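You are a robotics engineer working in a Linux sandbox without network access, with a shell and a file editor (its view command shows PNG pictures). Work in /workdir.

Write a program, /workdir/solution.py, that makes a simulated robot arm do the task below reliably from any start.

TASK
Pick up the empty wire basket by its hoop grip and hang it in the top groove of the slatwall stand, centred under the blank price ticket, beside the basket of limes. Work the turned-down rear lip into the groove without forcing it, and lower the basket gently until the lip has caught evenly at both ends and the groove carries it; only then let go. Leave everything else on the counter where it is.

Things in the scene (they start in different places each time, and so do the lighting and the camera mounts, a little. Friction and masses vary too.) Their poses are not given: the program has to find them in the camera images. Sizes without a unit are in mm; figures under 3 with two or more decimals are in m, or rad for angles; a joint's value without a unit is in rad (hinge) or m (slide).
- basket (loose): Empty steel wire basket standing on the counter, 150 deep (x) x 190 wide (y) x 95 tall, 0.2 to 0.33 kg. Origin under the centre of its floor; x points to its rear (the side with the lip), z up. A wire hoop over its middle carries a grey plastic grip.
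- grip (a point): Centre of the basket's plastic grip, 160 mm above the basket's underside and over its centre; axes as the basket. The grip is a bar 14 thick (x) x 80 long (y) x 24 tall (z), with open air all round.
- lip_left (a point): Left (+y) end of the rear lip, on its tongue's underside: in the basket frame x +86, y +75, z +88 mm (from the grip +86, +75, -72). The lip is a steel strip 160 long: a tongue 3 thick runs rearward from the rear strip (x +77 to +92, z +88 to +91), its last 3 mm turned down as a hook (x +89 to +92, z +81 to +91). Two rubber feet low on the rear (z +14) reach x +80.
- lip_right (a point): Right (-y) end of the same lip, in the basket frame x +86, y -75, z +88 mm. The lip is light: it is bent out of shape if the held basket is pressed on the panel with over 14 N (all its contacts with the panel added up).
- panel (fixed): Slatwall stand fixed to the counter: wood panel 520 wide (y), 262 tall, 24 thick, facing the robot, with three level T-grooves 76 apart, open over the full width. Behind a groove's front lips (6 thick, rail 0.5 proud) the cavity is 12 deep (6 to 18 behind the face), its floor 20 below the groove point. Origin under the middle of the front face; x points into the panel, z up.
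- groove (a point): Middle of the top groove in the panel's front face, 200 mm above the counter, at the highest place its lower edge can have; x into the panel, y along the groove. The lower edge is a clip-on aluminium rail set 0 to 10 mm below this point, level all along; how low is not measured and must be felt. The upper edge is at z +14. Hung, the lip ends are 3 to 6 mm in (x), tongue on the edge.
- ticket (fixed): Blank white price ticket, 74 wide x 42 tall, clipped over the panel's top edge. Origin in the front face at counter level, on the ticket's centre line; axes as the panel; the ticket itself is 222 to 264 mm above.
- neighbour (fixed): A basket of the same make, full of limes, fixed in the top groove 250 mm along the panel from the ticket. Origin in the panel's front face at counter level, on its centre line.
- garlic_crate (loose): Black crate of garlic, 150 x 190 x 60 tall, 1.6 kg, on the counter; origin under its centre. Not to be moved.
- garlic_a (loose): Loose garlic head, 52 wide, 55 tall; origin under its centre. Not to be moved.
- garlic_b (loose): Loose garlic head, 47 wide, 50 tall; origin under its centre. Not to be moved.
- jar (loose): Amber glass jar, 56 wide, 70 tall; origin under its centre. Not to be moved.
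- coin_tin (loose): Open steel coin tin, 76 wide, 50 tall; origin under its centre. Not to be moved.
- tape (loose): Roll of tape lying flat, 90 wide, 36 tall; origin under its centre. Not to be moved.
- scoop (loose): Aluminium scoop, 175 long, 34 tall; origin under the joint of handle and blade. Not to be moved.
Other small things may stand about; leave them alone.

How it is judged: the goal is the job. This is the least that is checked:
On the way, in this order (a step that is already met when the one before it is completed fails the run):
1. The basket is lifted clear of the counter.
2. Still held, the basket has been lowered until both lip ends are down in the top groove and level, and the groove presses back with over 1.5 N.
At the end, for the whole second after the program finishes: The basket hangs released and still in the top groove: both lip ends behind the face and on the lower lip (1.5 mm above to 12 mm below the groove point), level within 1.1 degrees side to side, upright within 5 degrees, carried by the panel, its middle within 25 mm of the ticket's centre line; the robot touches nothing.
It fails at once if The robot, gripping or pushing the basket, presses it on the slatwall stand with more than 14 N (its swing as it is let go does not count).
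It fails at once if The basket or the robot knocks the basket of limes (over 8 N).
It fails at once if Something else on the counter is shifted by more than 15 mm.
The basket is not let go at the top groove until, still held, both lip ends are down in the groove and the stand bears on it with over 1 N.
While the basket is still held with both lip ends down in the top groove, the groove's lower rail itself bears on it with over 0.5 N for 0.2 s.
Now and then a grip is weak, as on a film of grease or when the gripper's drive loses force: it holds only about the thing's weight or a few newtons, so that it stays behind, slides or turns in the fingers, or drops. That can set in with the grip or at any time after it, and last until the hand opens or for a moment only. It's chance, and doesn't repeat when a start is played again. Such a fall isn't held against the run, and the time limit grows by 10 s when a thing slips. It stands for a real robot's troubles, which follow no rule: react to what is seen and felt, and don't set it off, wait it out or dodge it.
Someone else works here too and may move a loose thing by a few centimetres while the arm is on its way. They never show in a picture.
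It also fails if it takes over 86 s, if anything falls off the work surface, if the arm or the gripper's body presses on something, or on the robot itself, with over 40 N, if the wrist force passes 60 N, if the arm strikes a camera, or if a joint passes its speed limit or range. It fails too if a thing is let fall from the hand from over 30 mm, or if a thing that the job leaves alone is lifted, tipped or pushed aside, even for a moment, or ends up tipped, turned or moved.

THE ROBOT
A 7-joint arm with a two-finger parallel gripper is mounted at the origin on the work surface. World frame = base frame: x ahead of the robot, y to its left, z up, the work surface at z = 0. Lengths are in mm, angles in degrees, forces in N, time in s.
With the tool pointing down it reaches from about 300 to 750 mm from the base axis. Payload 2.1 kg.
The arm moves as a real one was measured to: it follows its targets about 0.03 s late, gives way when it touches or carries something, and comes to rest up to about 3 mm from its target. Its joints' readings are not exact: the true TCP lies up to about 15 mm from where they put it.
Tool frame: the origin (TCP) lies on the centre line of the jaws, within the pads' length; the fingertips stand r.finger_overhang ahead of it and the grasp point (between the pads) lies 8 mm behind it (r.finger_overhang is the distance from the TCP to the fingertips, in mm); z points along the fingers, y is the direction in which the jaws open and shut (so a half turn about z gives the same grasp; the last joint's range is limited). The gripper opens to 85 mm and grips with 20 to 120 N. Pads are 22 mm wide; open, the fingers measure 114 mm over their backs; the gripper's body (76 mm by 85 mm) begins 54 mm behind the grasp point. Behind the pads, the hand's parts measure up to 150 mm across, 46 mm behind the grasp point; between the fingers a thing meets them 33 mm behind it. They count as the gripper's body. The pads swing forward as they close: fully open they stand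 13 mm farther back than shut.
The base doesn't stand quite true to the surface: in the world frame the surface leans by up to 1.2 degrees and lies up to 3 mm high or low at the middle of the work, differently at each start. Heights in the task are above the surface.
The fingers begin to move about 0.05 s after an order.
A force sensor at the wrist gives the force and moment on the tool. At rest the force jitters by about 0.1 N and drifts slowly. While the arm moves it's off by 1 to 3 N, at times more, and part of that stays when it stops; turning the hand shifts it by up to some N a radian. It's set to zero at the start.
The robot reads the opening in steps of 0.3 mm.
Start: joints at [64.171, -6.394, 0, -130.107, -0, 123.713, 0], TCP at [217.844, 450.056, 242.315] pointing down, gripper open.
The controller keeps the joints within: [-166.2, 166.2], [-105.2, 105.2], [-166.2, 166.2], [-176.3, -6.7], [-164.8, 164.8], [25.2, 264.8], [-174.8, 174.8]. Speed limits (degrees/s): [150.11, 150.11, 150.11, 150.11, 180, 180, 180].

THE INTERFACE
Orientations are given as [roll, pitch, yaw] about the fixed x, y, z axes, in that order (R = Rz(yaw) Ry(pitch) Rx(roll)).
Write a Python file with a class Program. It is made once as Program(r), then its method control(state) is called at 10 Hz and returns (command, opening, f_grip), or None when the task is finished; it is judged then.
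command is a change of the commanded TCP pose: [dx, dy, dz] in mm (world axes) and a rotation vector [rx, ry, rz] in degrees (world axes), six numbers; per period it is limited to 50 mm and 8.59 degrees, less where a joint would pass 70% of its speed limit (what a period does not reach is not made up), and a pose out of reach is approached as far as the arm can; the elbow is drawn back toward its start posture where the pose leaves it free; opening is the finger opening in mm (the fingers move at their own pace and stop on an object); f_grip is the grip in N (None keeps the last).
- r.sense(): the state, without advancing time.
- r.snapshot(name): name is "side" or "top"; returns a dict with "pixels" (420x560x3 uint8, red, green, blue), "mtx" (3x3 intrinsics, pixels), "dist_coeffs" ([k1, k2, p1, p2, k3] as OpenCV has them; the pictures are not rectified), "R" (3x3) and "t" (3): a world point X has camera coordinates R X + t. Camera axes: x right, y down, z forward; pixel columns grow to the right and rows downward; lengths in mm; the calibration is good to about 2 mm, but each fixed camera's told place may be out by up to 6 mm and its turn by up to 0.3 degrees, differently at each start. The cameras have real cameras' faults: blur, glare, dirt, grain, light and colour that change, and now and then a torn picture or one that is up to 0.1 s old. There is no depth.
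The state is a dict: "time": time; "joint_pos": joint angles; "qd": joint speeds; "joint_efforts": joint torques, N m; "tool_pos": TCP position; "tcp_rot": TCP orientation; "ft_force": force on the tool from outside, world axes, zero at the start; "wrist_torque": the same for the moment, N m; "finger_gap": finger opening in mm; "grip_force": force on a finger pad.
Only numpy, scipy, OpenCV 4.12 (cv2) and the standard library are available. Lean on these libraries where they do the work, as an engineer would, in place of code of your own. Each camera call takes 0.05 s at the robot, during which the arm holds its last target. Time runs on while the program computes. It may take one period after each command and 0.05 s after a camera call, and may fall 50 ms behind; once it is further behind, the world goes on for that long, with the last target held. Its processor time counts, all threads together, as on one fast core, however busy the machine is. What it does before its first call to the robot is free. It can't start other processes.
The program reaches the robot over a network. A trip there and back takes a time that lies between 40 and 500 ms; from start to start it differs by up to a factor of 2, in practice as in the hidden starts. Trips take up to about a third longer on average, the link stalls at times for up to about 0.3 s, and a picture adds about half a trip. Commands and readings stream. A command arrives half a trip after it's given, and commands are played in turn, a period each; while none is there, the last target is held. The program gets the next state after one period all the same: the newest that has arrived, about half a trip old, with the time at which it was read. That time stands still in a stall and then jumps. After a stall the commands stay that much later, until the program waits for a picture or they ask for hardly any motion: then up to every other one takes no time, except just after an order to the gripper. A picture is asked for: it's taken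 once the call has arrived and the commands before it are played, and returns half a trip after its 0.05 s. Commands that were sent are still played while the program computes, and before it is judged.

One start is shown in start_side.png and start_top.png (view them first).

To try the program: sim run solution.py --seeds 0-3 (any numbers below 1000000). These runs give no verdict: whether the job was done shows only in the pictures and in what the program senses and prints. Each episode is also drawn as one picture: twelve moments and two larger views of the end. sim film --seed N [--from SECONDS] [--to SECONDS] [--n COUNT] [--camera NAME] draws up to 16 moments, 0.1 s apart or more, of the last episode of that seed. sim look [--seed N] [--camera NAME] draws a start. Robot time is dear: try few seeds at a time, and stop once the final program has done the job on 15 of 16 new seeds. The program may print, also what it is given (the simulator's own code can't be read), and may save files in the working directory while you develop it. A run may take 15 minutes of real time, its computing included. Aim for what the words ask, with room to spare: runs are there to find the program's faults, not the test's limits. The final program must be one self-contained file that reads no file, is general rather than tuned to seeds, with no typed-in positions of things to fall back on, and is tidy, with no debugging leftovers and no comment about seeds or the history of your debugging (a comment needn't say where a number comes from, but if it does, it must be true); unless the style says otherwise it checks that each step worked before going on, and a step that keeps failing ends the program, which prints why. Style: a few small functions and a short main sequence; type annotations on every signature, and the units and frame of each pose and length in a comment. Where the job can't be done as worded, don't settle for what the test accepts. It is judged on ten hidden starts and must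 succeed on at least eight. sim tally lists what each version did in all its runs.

View /workdir/start_side.png

View /workdir/start_top.png

```bash
cd /workdir; ls -la; sim --help; sim run --help; sim look --help; sim film --help; nproc; python3 -c "import cv2,scipy,matplotlib;print(cv2.__version__)"
```

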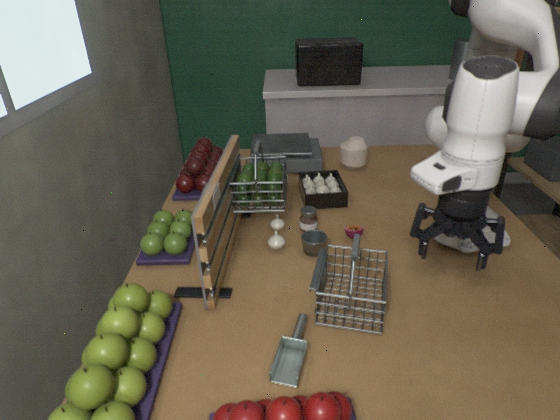

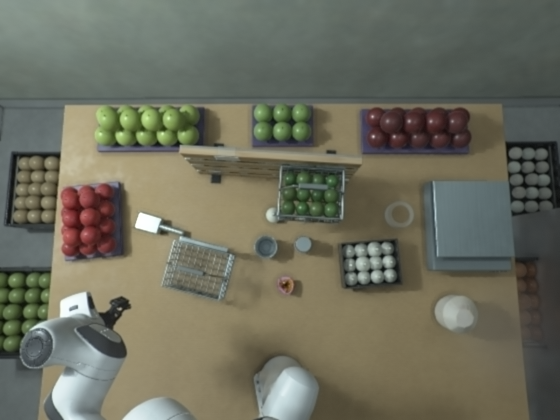

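```text
total 628
drwxr-xr-x  3 agent agent   4096 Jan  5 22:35 .
drwxr-xr-x 23 root  root    4096 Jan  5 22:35 ..
drwxr-xr-x  2 agent agent   4096 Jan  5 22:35 pics
-rw-r--r--  1 agent agent 381728 Jan  1  1970 start_side.png
-rw-r--r--  1 agent agent 245192 Jan  1  1970 start_top.png
usage: sim [-h] {run,look,film,tally} ...

positional arguments:
  {run,look,film,tally}

options:
  -h, --help            show this help message and exit
usage: sim run [-h] [--seeds SEEDS] [--film] program

positional arguments:
  program

options:
  -h, --help     show this help message and exit
  --seeds SEEDS
  --film
usage: sim look [-h] [--seed SEED] [--camera CAMERA]

options:
  -h, --help       show this help message and exit
  --seed SEED
  --camera CAMERA
usage: sim film [-h] [--seed SEED] [--from START] [--to STOP] [--n N]
                [--camera CAMERA]

options:
  -h, --help       show this help message and exit
  --seed SEED
  --from START
  --to STOP
  --n N
  --camera CAMERA
4
Traceback (most recent call last):
  File "<string>", line 1, in <module>
    import cv2,scipy,matplotlib;print(cv2.__version__)
    ^^^^^^^^^^^^^^^^^^^^^^^^^^^
ModuleNotFoundError: No module named 'matplotlib'
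```

```bash
cd /workdir; mkdir -p data; cat > grab.py <<'E'
import pickle, time, os, numpy as np
class Program:
    def __init__(s, r):
        s.r=r
    def control(s, st):
        r=s.r
        d={'st':st,'top':[r.snapshot('top') for _ in range(3)],'side':[r.snapshot('side') for _ in range(3)]}
        n=len([f for f in os.listdir('/workdir/data') if f.startswith('g')])
        pickle.dump(d,open(f'/workdir/data/g{n}.pkl','wb'))
        np.set_printoptions(precision=3,suppress=True)
        print(n,st, r.sense()['time'], r.finger_overhang, [a for a in dir(r) if a[0]!='_'])
        for k in ('top','side'):
            c=d[k][0]; print(k,{a:c[a] for a in c if a!='pixels'}, -np.array(c['R']).T@c['t'])
        return None
E
sim run grab.py --seeds 0; ls data pics; sim look --seed 1; sim tally
```

```text
seed 0: ran (2.93 s)
  peaks (forces smoothed over 0.04 s; joint_speed as a share of its limit): {'wrist_N': 0.04, 'joint_speed': 0.0}
  printed:
    0 {'time': 0.0, 'joint_pos': array([  64.161,   -6.438,    0.   , -130.243,   -0.004,  123.738,
              0.   ]), 'qd': array([-0.125, -0.058, -0.113,  0.02 ,  0.047,  0.2  ,  0.013]), 'joint_efforts': array([ -0.074, -27.44 ,  -0.181,  23.523,   0.657,   2.567,   0.101]), 'tool_pos': array([217.585, 449.297, 241.663]), 'tcp_rot': array([179.997,   0.067,  64.163]), 'ft_force': array([0., 0., 0.]), 'wrist_torque': array([-0.002, -0.001, -0.003]), 'grip_force': 0.0, 'finger_gap': 85.39999999999999} 1.5583 11.0 ['PlanningError', 'finger_overhang', 'sense', 'snapshot']
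    top {'mtx': array([[372.89,   0.  , 279.5 ],
           [  0.  , 372.89, 209.5 ],
           [  0.  ,   0.  ,   1.  ]]), 'dist_coeffs': array([-0.05,  0.06,  0.  ,  0.  ,  0.  ]), 'R': array([[-0.007, -1.   , -0.009],
           [-0.991,  0.008, -0.133],
           [ 0.133,  0.008, -0.991]]), 't': array([   2.853,  554.486, 1206.247])} [ 388.711  -11.641 1269.356]
    side {'mtx': array([[405.743,   0.   , 281.18 ],
           [  0.   , 405.889, 209.582],
           [  0.   ,   0.   ,   1.   ]]), 'dist_coeffs': array([ 0.009, -0.057, -0.   ,  0.   ,  0.038]), 'R': array([[-0.999, -0.034,  0.018],
           [-0.032,  0.481, -0.876],
           [ 0.021, -0.876, -0.482]]), 't': array([ 539.923,  136.586, 1199.241])} [ 518.641 1003.511  687.263]
1 run
data:
g0.pkl

pics:
picture: /workdir/pics/look_1.png
version 1, grab.py: 1 runs, on seeds 0; peak wrist force 0 N, highest fall 0 mm, largest shift of a thing to be left alone 0 mm
The program as it stands hasn't run.
```

```bash
cd /workdir; sim run grab.py --seeds 1-7 | grep -E "^seed|\]\)\} \[|PlanningE"; ls pics; sim look --seed 2 --camera wrist; python3 -c "
import cv2;print(cv2.imread('pics/look_1.png').shape)"
cat > mos.py <<'E'
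import pickle,cv2,numpy as np
for k in ('top','side'):
    im=[pickle.load(open(f'data/g{n}.pkl','rb'))[k][0]['pixels'][...,::-1] for n in range(8)]
    im.append(im[0]*0)
    cv2.imwrite(f'pics/m_{k}.png',np.vstack([np.hstack(im[i:i+3]) for i in (0,3,6)]))
E
python3 mos.py
```

View /workdir/pics/look_1.png

View /workdir/pics/m_top.png

View /workdir/pics/m_side.png

```text
seed 1: ran (2.69 s)
             -0.   ]), 'qd': array([-0.115,  0.007,  0.142,  0.117,  0.081,  0.093,  0.041]), 'joint_efforts': array([ -0.344, -26.957,  -0.47 ,  23.703,   0.676,   2.611,   0.101]), 'tool_pos': array([217.574, 449.302, 241.661]), 'tcp_rot': array([179.997,   0.067,  64.165]), 'ft_force': array([0., 0., 0.]), 'wrist_torque': array([ 0.003, -0.008,  0.002]), 'grip_force': 0.0, 'finger_gap': 85.39999999999999} 1.3333 11.0 ['PlanningError', 'finger_overhang', 'sense', 'snapshot']
           [ 0.125, -0.002, -0.992]]), 't': array([  23.377,  549.457, 1231.776])} [ 391.246   14.158 1290.909]
           [ 0.01 , -0.878, -0.478]]), 't': array([ 541.012,  114.695, 1225.138])} [ 529.019 1026.523  687.897]
seed 2: ran (2.39 s)
              0.   ]), 'qd': array([ 0.086,  0.043,  0.06 , -0.1  ,  0.043,  0.026,  0.034]), 'joint_efforts': array([ -0.004, -27.545,  -0.121,  23.484,   0.66 ,   2.559,   0.084]), 'tool_pos': array([217.591, 449.295, 241.663]), 'tcp_rot': array([179.997,   0.067,  64.163]), 'ft_force': array([0., 0., 0.]), 'wrist_torque': array([ 0.001,  0.004, -0.002]), 'grip_force': 0.0, 'finger_gap': 85.39999999999999} 1.05 11.0 ['PlanningError', 'finger_overhang', 'sense', 'snapshot']
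           [ 0.141, -0.011, -0.99 ]]), 't': array([ -10.27 ,  554.989, 1228.518])} [ 376.59    11.25  1294.384]
           [ 0.034, -0.866, -0.5  ]]), 't': array([ 551.813,  129.615, 1226.435])} [ 512.152 1018.884  724.58 ]
seed 3: ran (2.5 s)
              0.   ]), 'qd': array([ 0.014,  0.073, -0.032, -0.064,  0.001, -0.077, -0.017]), 'joint_efforts': array([  0.565, -27.533,   0.476,  23.468,   0.664,   2.568,   0.093]), 'tool_pos': array([217.651, 449.265, 241.663]), 'tcp_rot': array([179.997,   0.067,  64.155]), 'ft_force': array([0., 0., 0.]), 'wrist_torque': array([-0.002, -0.003, -0.005]), 'grip_force': 0.0, 'finger_gap': 85.39999999999999} 1.15 11.0 ['PlanningError', 'finger_overhang', 'sense', 'snapshot']
           [ 0.128,  0.016, -0.992]]), 't': array([  13.708,  531.508, 1230.742])} [ 369.59     5.784 1288.714]
           [ 0.033, -0.891, -0.453]]), 't': array([ 524.607,  138.713, 1208.971])} [ 484.545 1031.067  676.891]
seed 4: ran (2.61 s)
             -0.   ]), 'qd': array([-0.04 , -0.05 , -0.064,  0.022,  0.045, -0.027,  0.001]), 'joint_efforts': array([ -0.191, -26.983,  -0.329,  23.69 ,   0.662,   2.626,   0.081]), 'tool_pos': array([217.578, 449.301, 241.662]), 'tcp_rot': array([179.997,   0.067,  64.165]), 'ft_force': array([0., 0., 0.]), 'wrist_torque': array([ 0.009, -0.006,  0.009]), 'grip_force': 0.0, 'finger_gap': 85.39999999999999} 1.25 11.0 ['PlanningError', 'finger_overhang', 'sense', 'snapshot']
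           [ 0.134,  0.014, -0.991]]), 't': array([  16.54 ,  558.394, 1230.307])} [ 387.614    4.976 1294.397]
           [-0.02 , -0.875, -0.483]]), 't': array([ 515.648,  138.109, 1225.459])} [541.186 999.983 702.758]
seed 5: ran (2.72 s)
             -0.   ]), 'qd': array([-0.069, -0.102,  0.056,  0.013,  0.064, -0.177, -0.071]), 'joint_efforts': array([ -0.136, -27.592,  -0.258,  23.451,   0.648,   2.553,   0.108]), 'tool_pos': array([217.58 , 449.299, 241.662]), 'tcp_rot': array([179.997,   0.067,  64.164]), 'ft_force': array([0., 0., 0.]), 'wrist_torque': array([-0.001,  0.002,  0.003]), 'grip_force': 0.0, 'finger_gap': 85.39999999999999} 1.35 11.0 ['PlanningError', 'finger_overhang', 'sense', 'snapshot']
           [ 0.128, -0.002, -0.992]]), 't': array([   8.666,  542.476, 1218.057])} [ 382.12     2.027 1277.496]
           [ 0.028, -0.876, -0.481]]), 't': array([ 536.03 ,  128.769, 1213.275])} [ 500.206 1011.168  709.421]
seed 6: ran (2.57 s)
             -0.   ]), 'qd': array([ 0.008, -0.073, -0.047,  0.032,  0.014,  0.001,  0.021]), 'joint_efforts': array([ -0.322, -27.091,  -0.47 ,  23.642,   0.648,   2.603,   0.091]), 'tool_pos': array([217.576, 449.303, 241.662]), 'tcp_rot': array([179.997,   0.067,  64.165]), 'ft_force': array([0., 0., 0.]), 'wrist_torque': array([0.004, 0.001, 0.002]), 'grip_force': 0.0, 'finger_gap': 85.39999999999999} 1.2167 11.0 ['PlanningError', 'finger_overhang', 'sense', 'snapshot']
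           [ 0.103,  0.004, -0.995]]), 't': array([  -7.409,  557.07 , 1233.7  ])} [ 426.806   -6.426 1284.599]
           [-0.003, -0.886, -0.463]]), 't': array([ 519.155,  165.783, 1218.252])} [ 528.439 1010.745  693.029]
seed 7: ran (2.84 s)
             -0.   ]), 'qd': array([ 0.005,  0.008,  0.105, -0.069,  0.051,  0.044, -0.06 ]), 'joint_efforts': array([  0.157, -27.674,   0.009,  23.456,   0.651,   2.532,   0.099]), 'tool_pos': array([217.605, 449.286, 241.661]), 'tcp_rot': array([179.997,   0.067,  64.161]), 'ft_force': array([0., 0., 0.]), 'wrist_torque': array([-0.005,  0.003,  0.009]), 'grip_force': 0.0, 'finger_gap': 85.39999999999999} 1.4833 11.0 ['PlanningError', 'finger_overhang', 'sense', 'snapshot']
           [ 0.156,  0.033, -0.987]]), 't': array([   9.791,  551.599, 1199.326])} [ 357.064  -16.756 1270.812]
           [ 0.026, -0.858, -0.512]]), 't': array([ 528.238,   86.956, 1205.951])} [494.121 996.053 710.378]
look_1.png
(420, 560, 3)
refused: cameras: side, top
```

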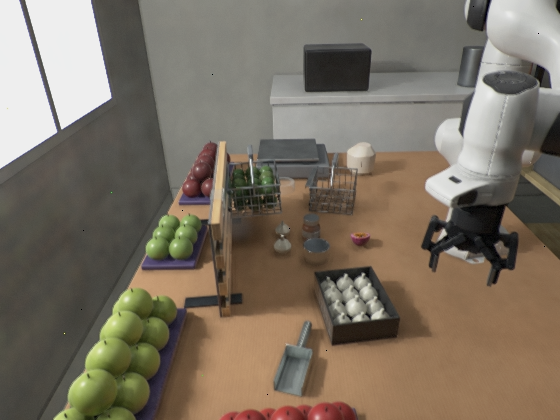

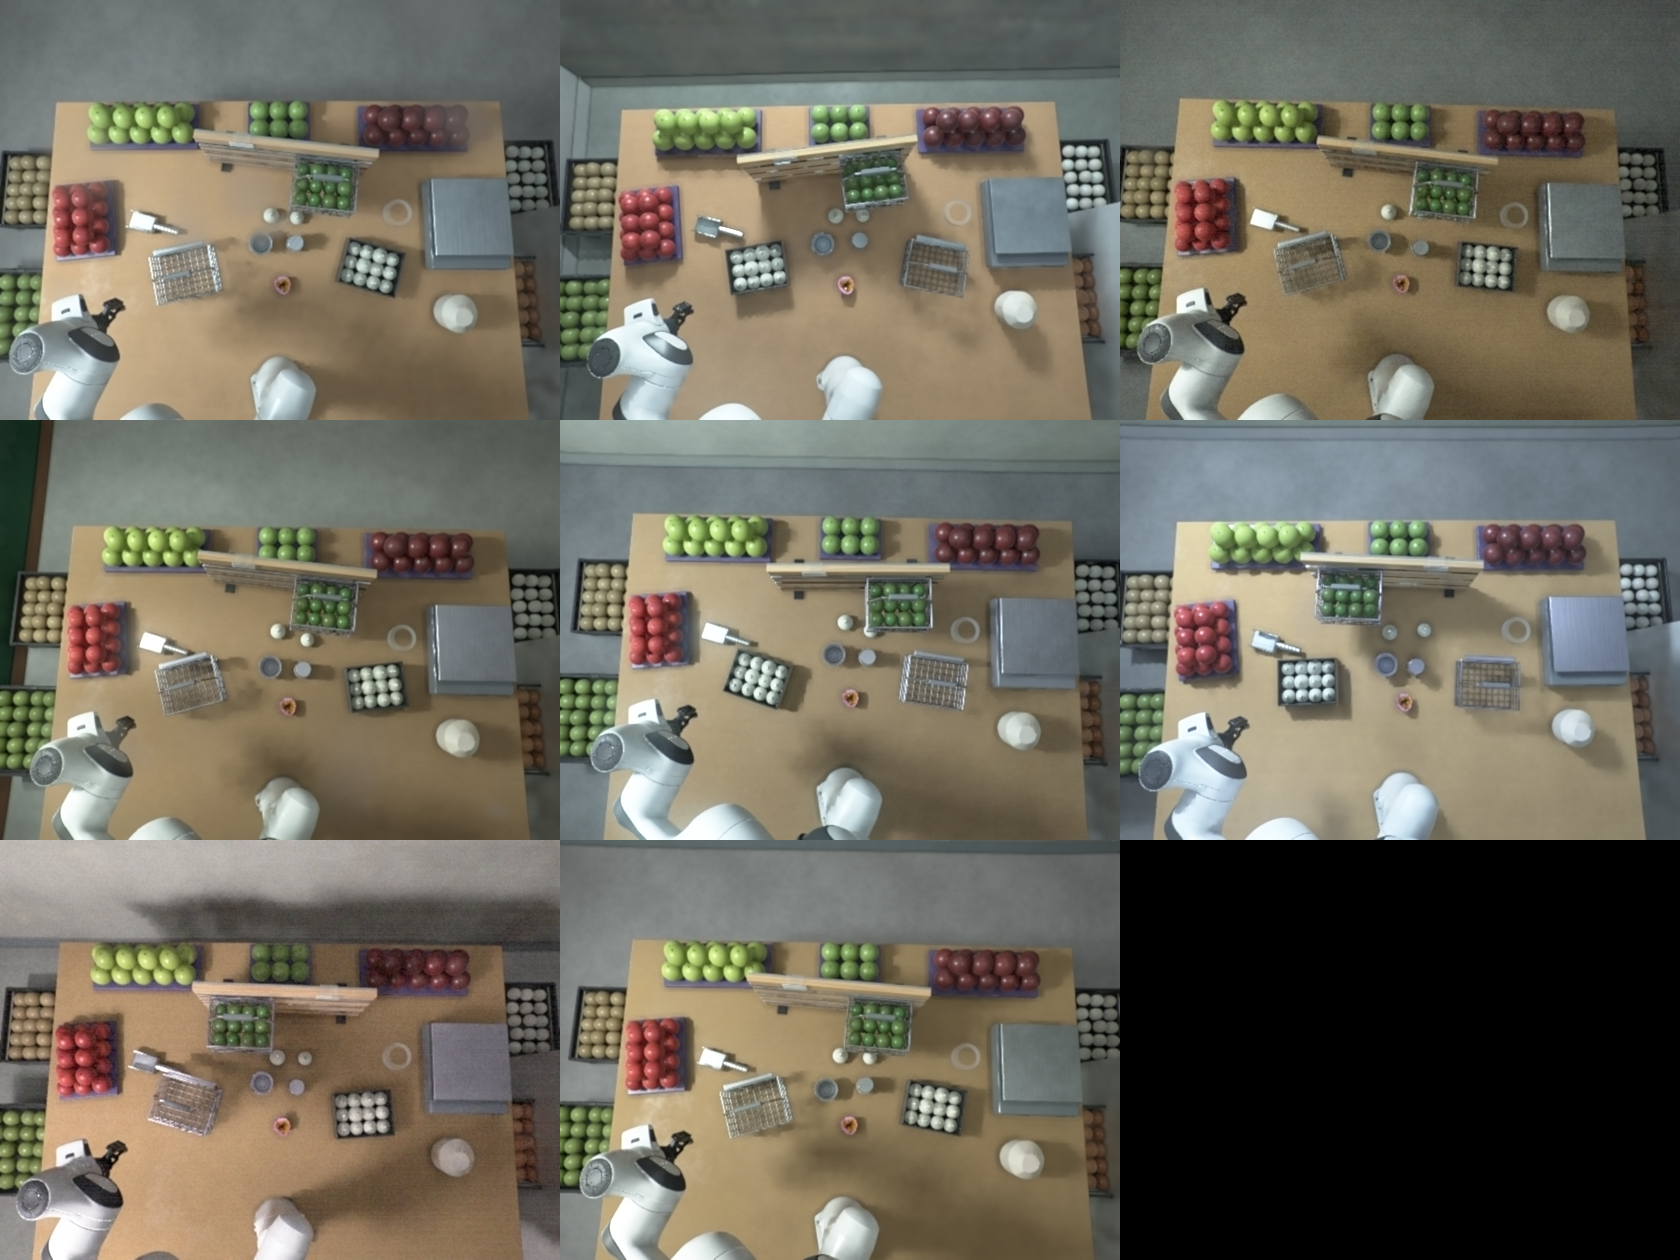

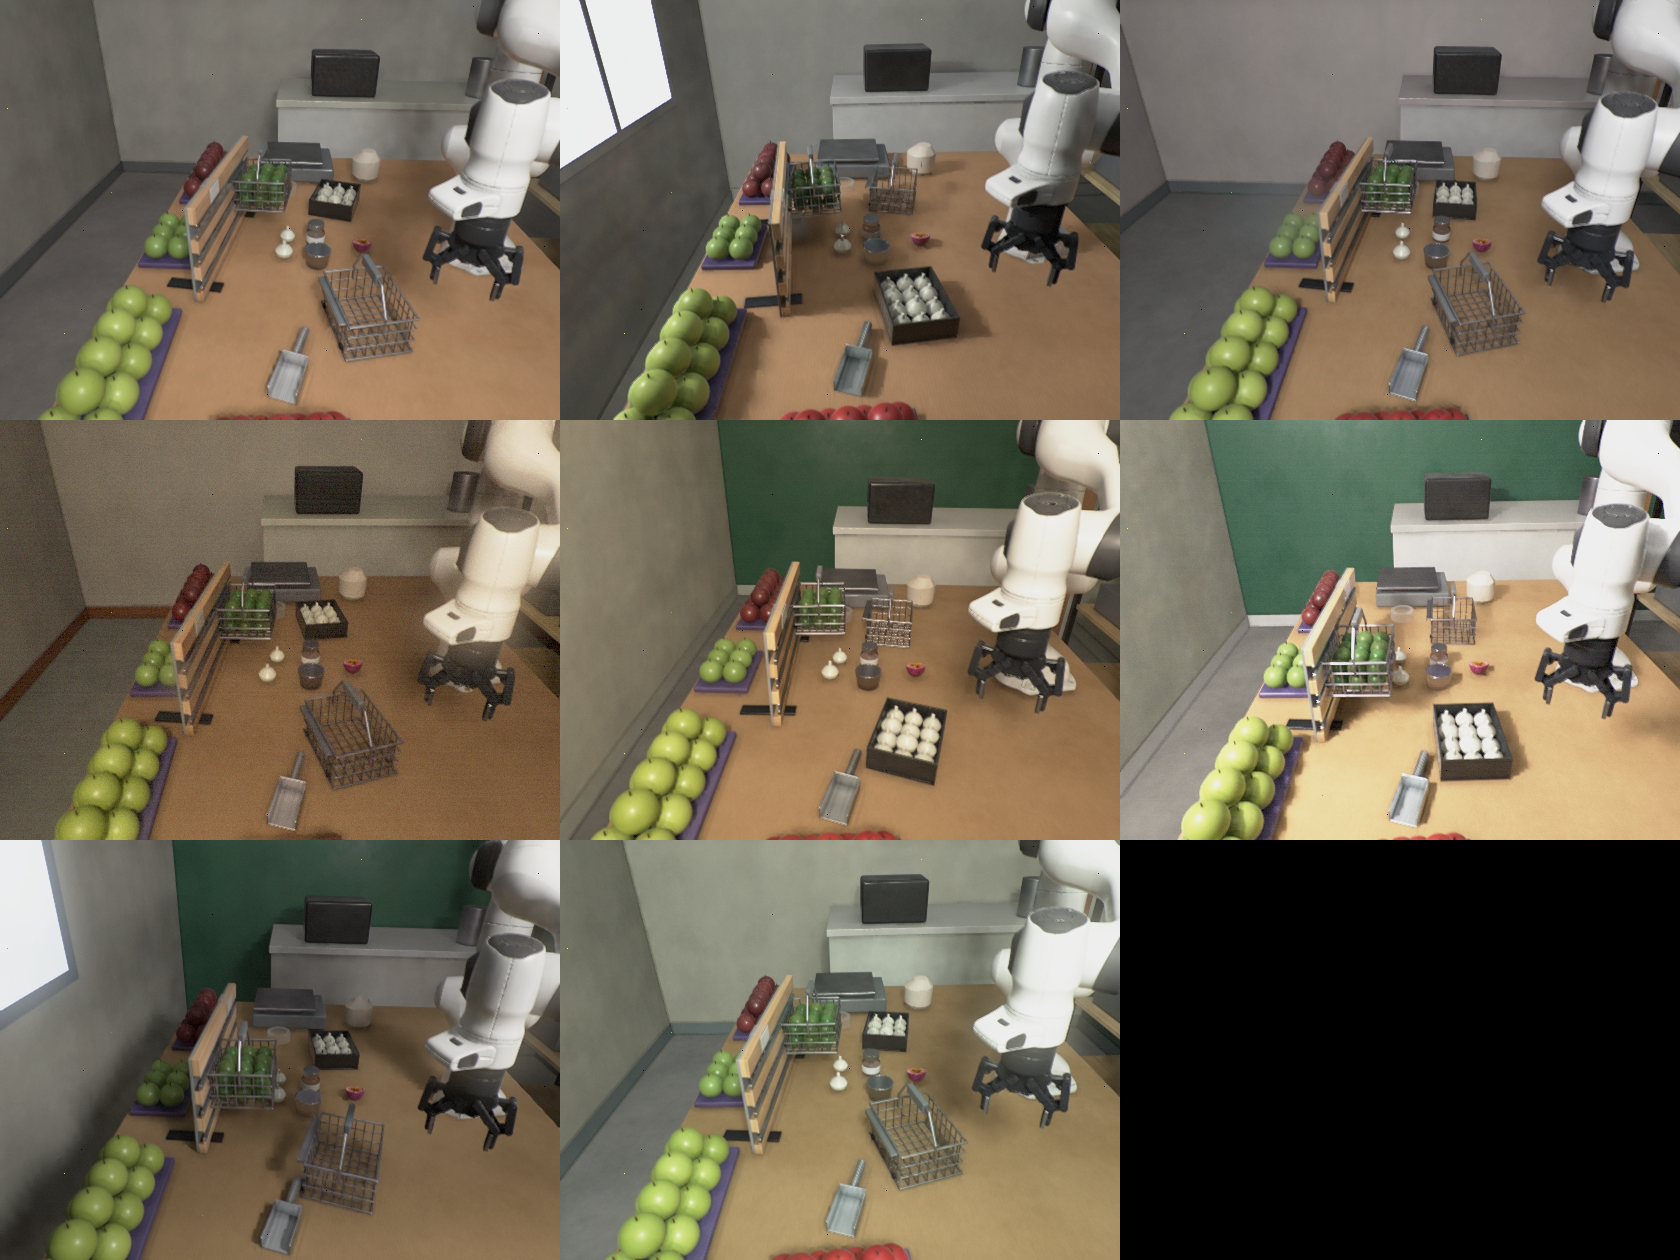

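```bash
cd /workdir; cat > u.py <<'E'
import pickle,cv2,numpy as np
np.set_printoptions(precision=2,suppress=True,linewidth=160)
def load(n):
    d=pickle.load(open(f'data/g{n}.pkl','rb'))
    o={}
    for k in('top','side'):
        c=dict(d[k][0]); c['pixels']=np.median([a['pixels'] for a in d[k]],0).astype(np.uint8); o[k]=c
    return o
def proj(c,P):
    P=np.asarray(P,float)
    return cv2.projectPoints(P.reshape(-1,3),cv2.Rodrigues(c['R'])[0],c['t'],c['mtx'],c['dist_coeffs'])[0].reshape(P.shape[:-1]+(2,))
def crop(c,x0,y0,w,h,s):
    return cv2.resize(c['pixels'][y0:y0+h,x0:x0+w,::-1],None,fx=s,fy=s,interpolation=cv2.INTER_CUBIC)
E
python3 -c "
from u import *
a=load(0);b=load(7);c=load(5)
cv2.imwrite('pics/z.png',np.vstack([np.hstack([crop(a['side'],305,245,120,120,7),crop(a['top'],125,215,120,120,7)]),np.hstack([crop(b['side'],295,235,120,120,7),crop(c['top'],310,205,120,120,7)])]))
cv2.imwrite('pics/z2.png',np.vstack([np.hstack([crop(a['side'],150,130,160,180,5),crop(a['top'],185,70,200,180,5)]),np.hstack([crop(c['side'],150,140,160,180,5),crop(c['top'],170,70,200,180,5)])]))
"
```

View /workdir/pics/z.png

View /workdir/pics/z2.png

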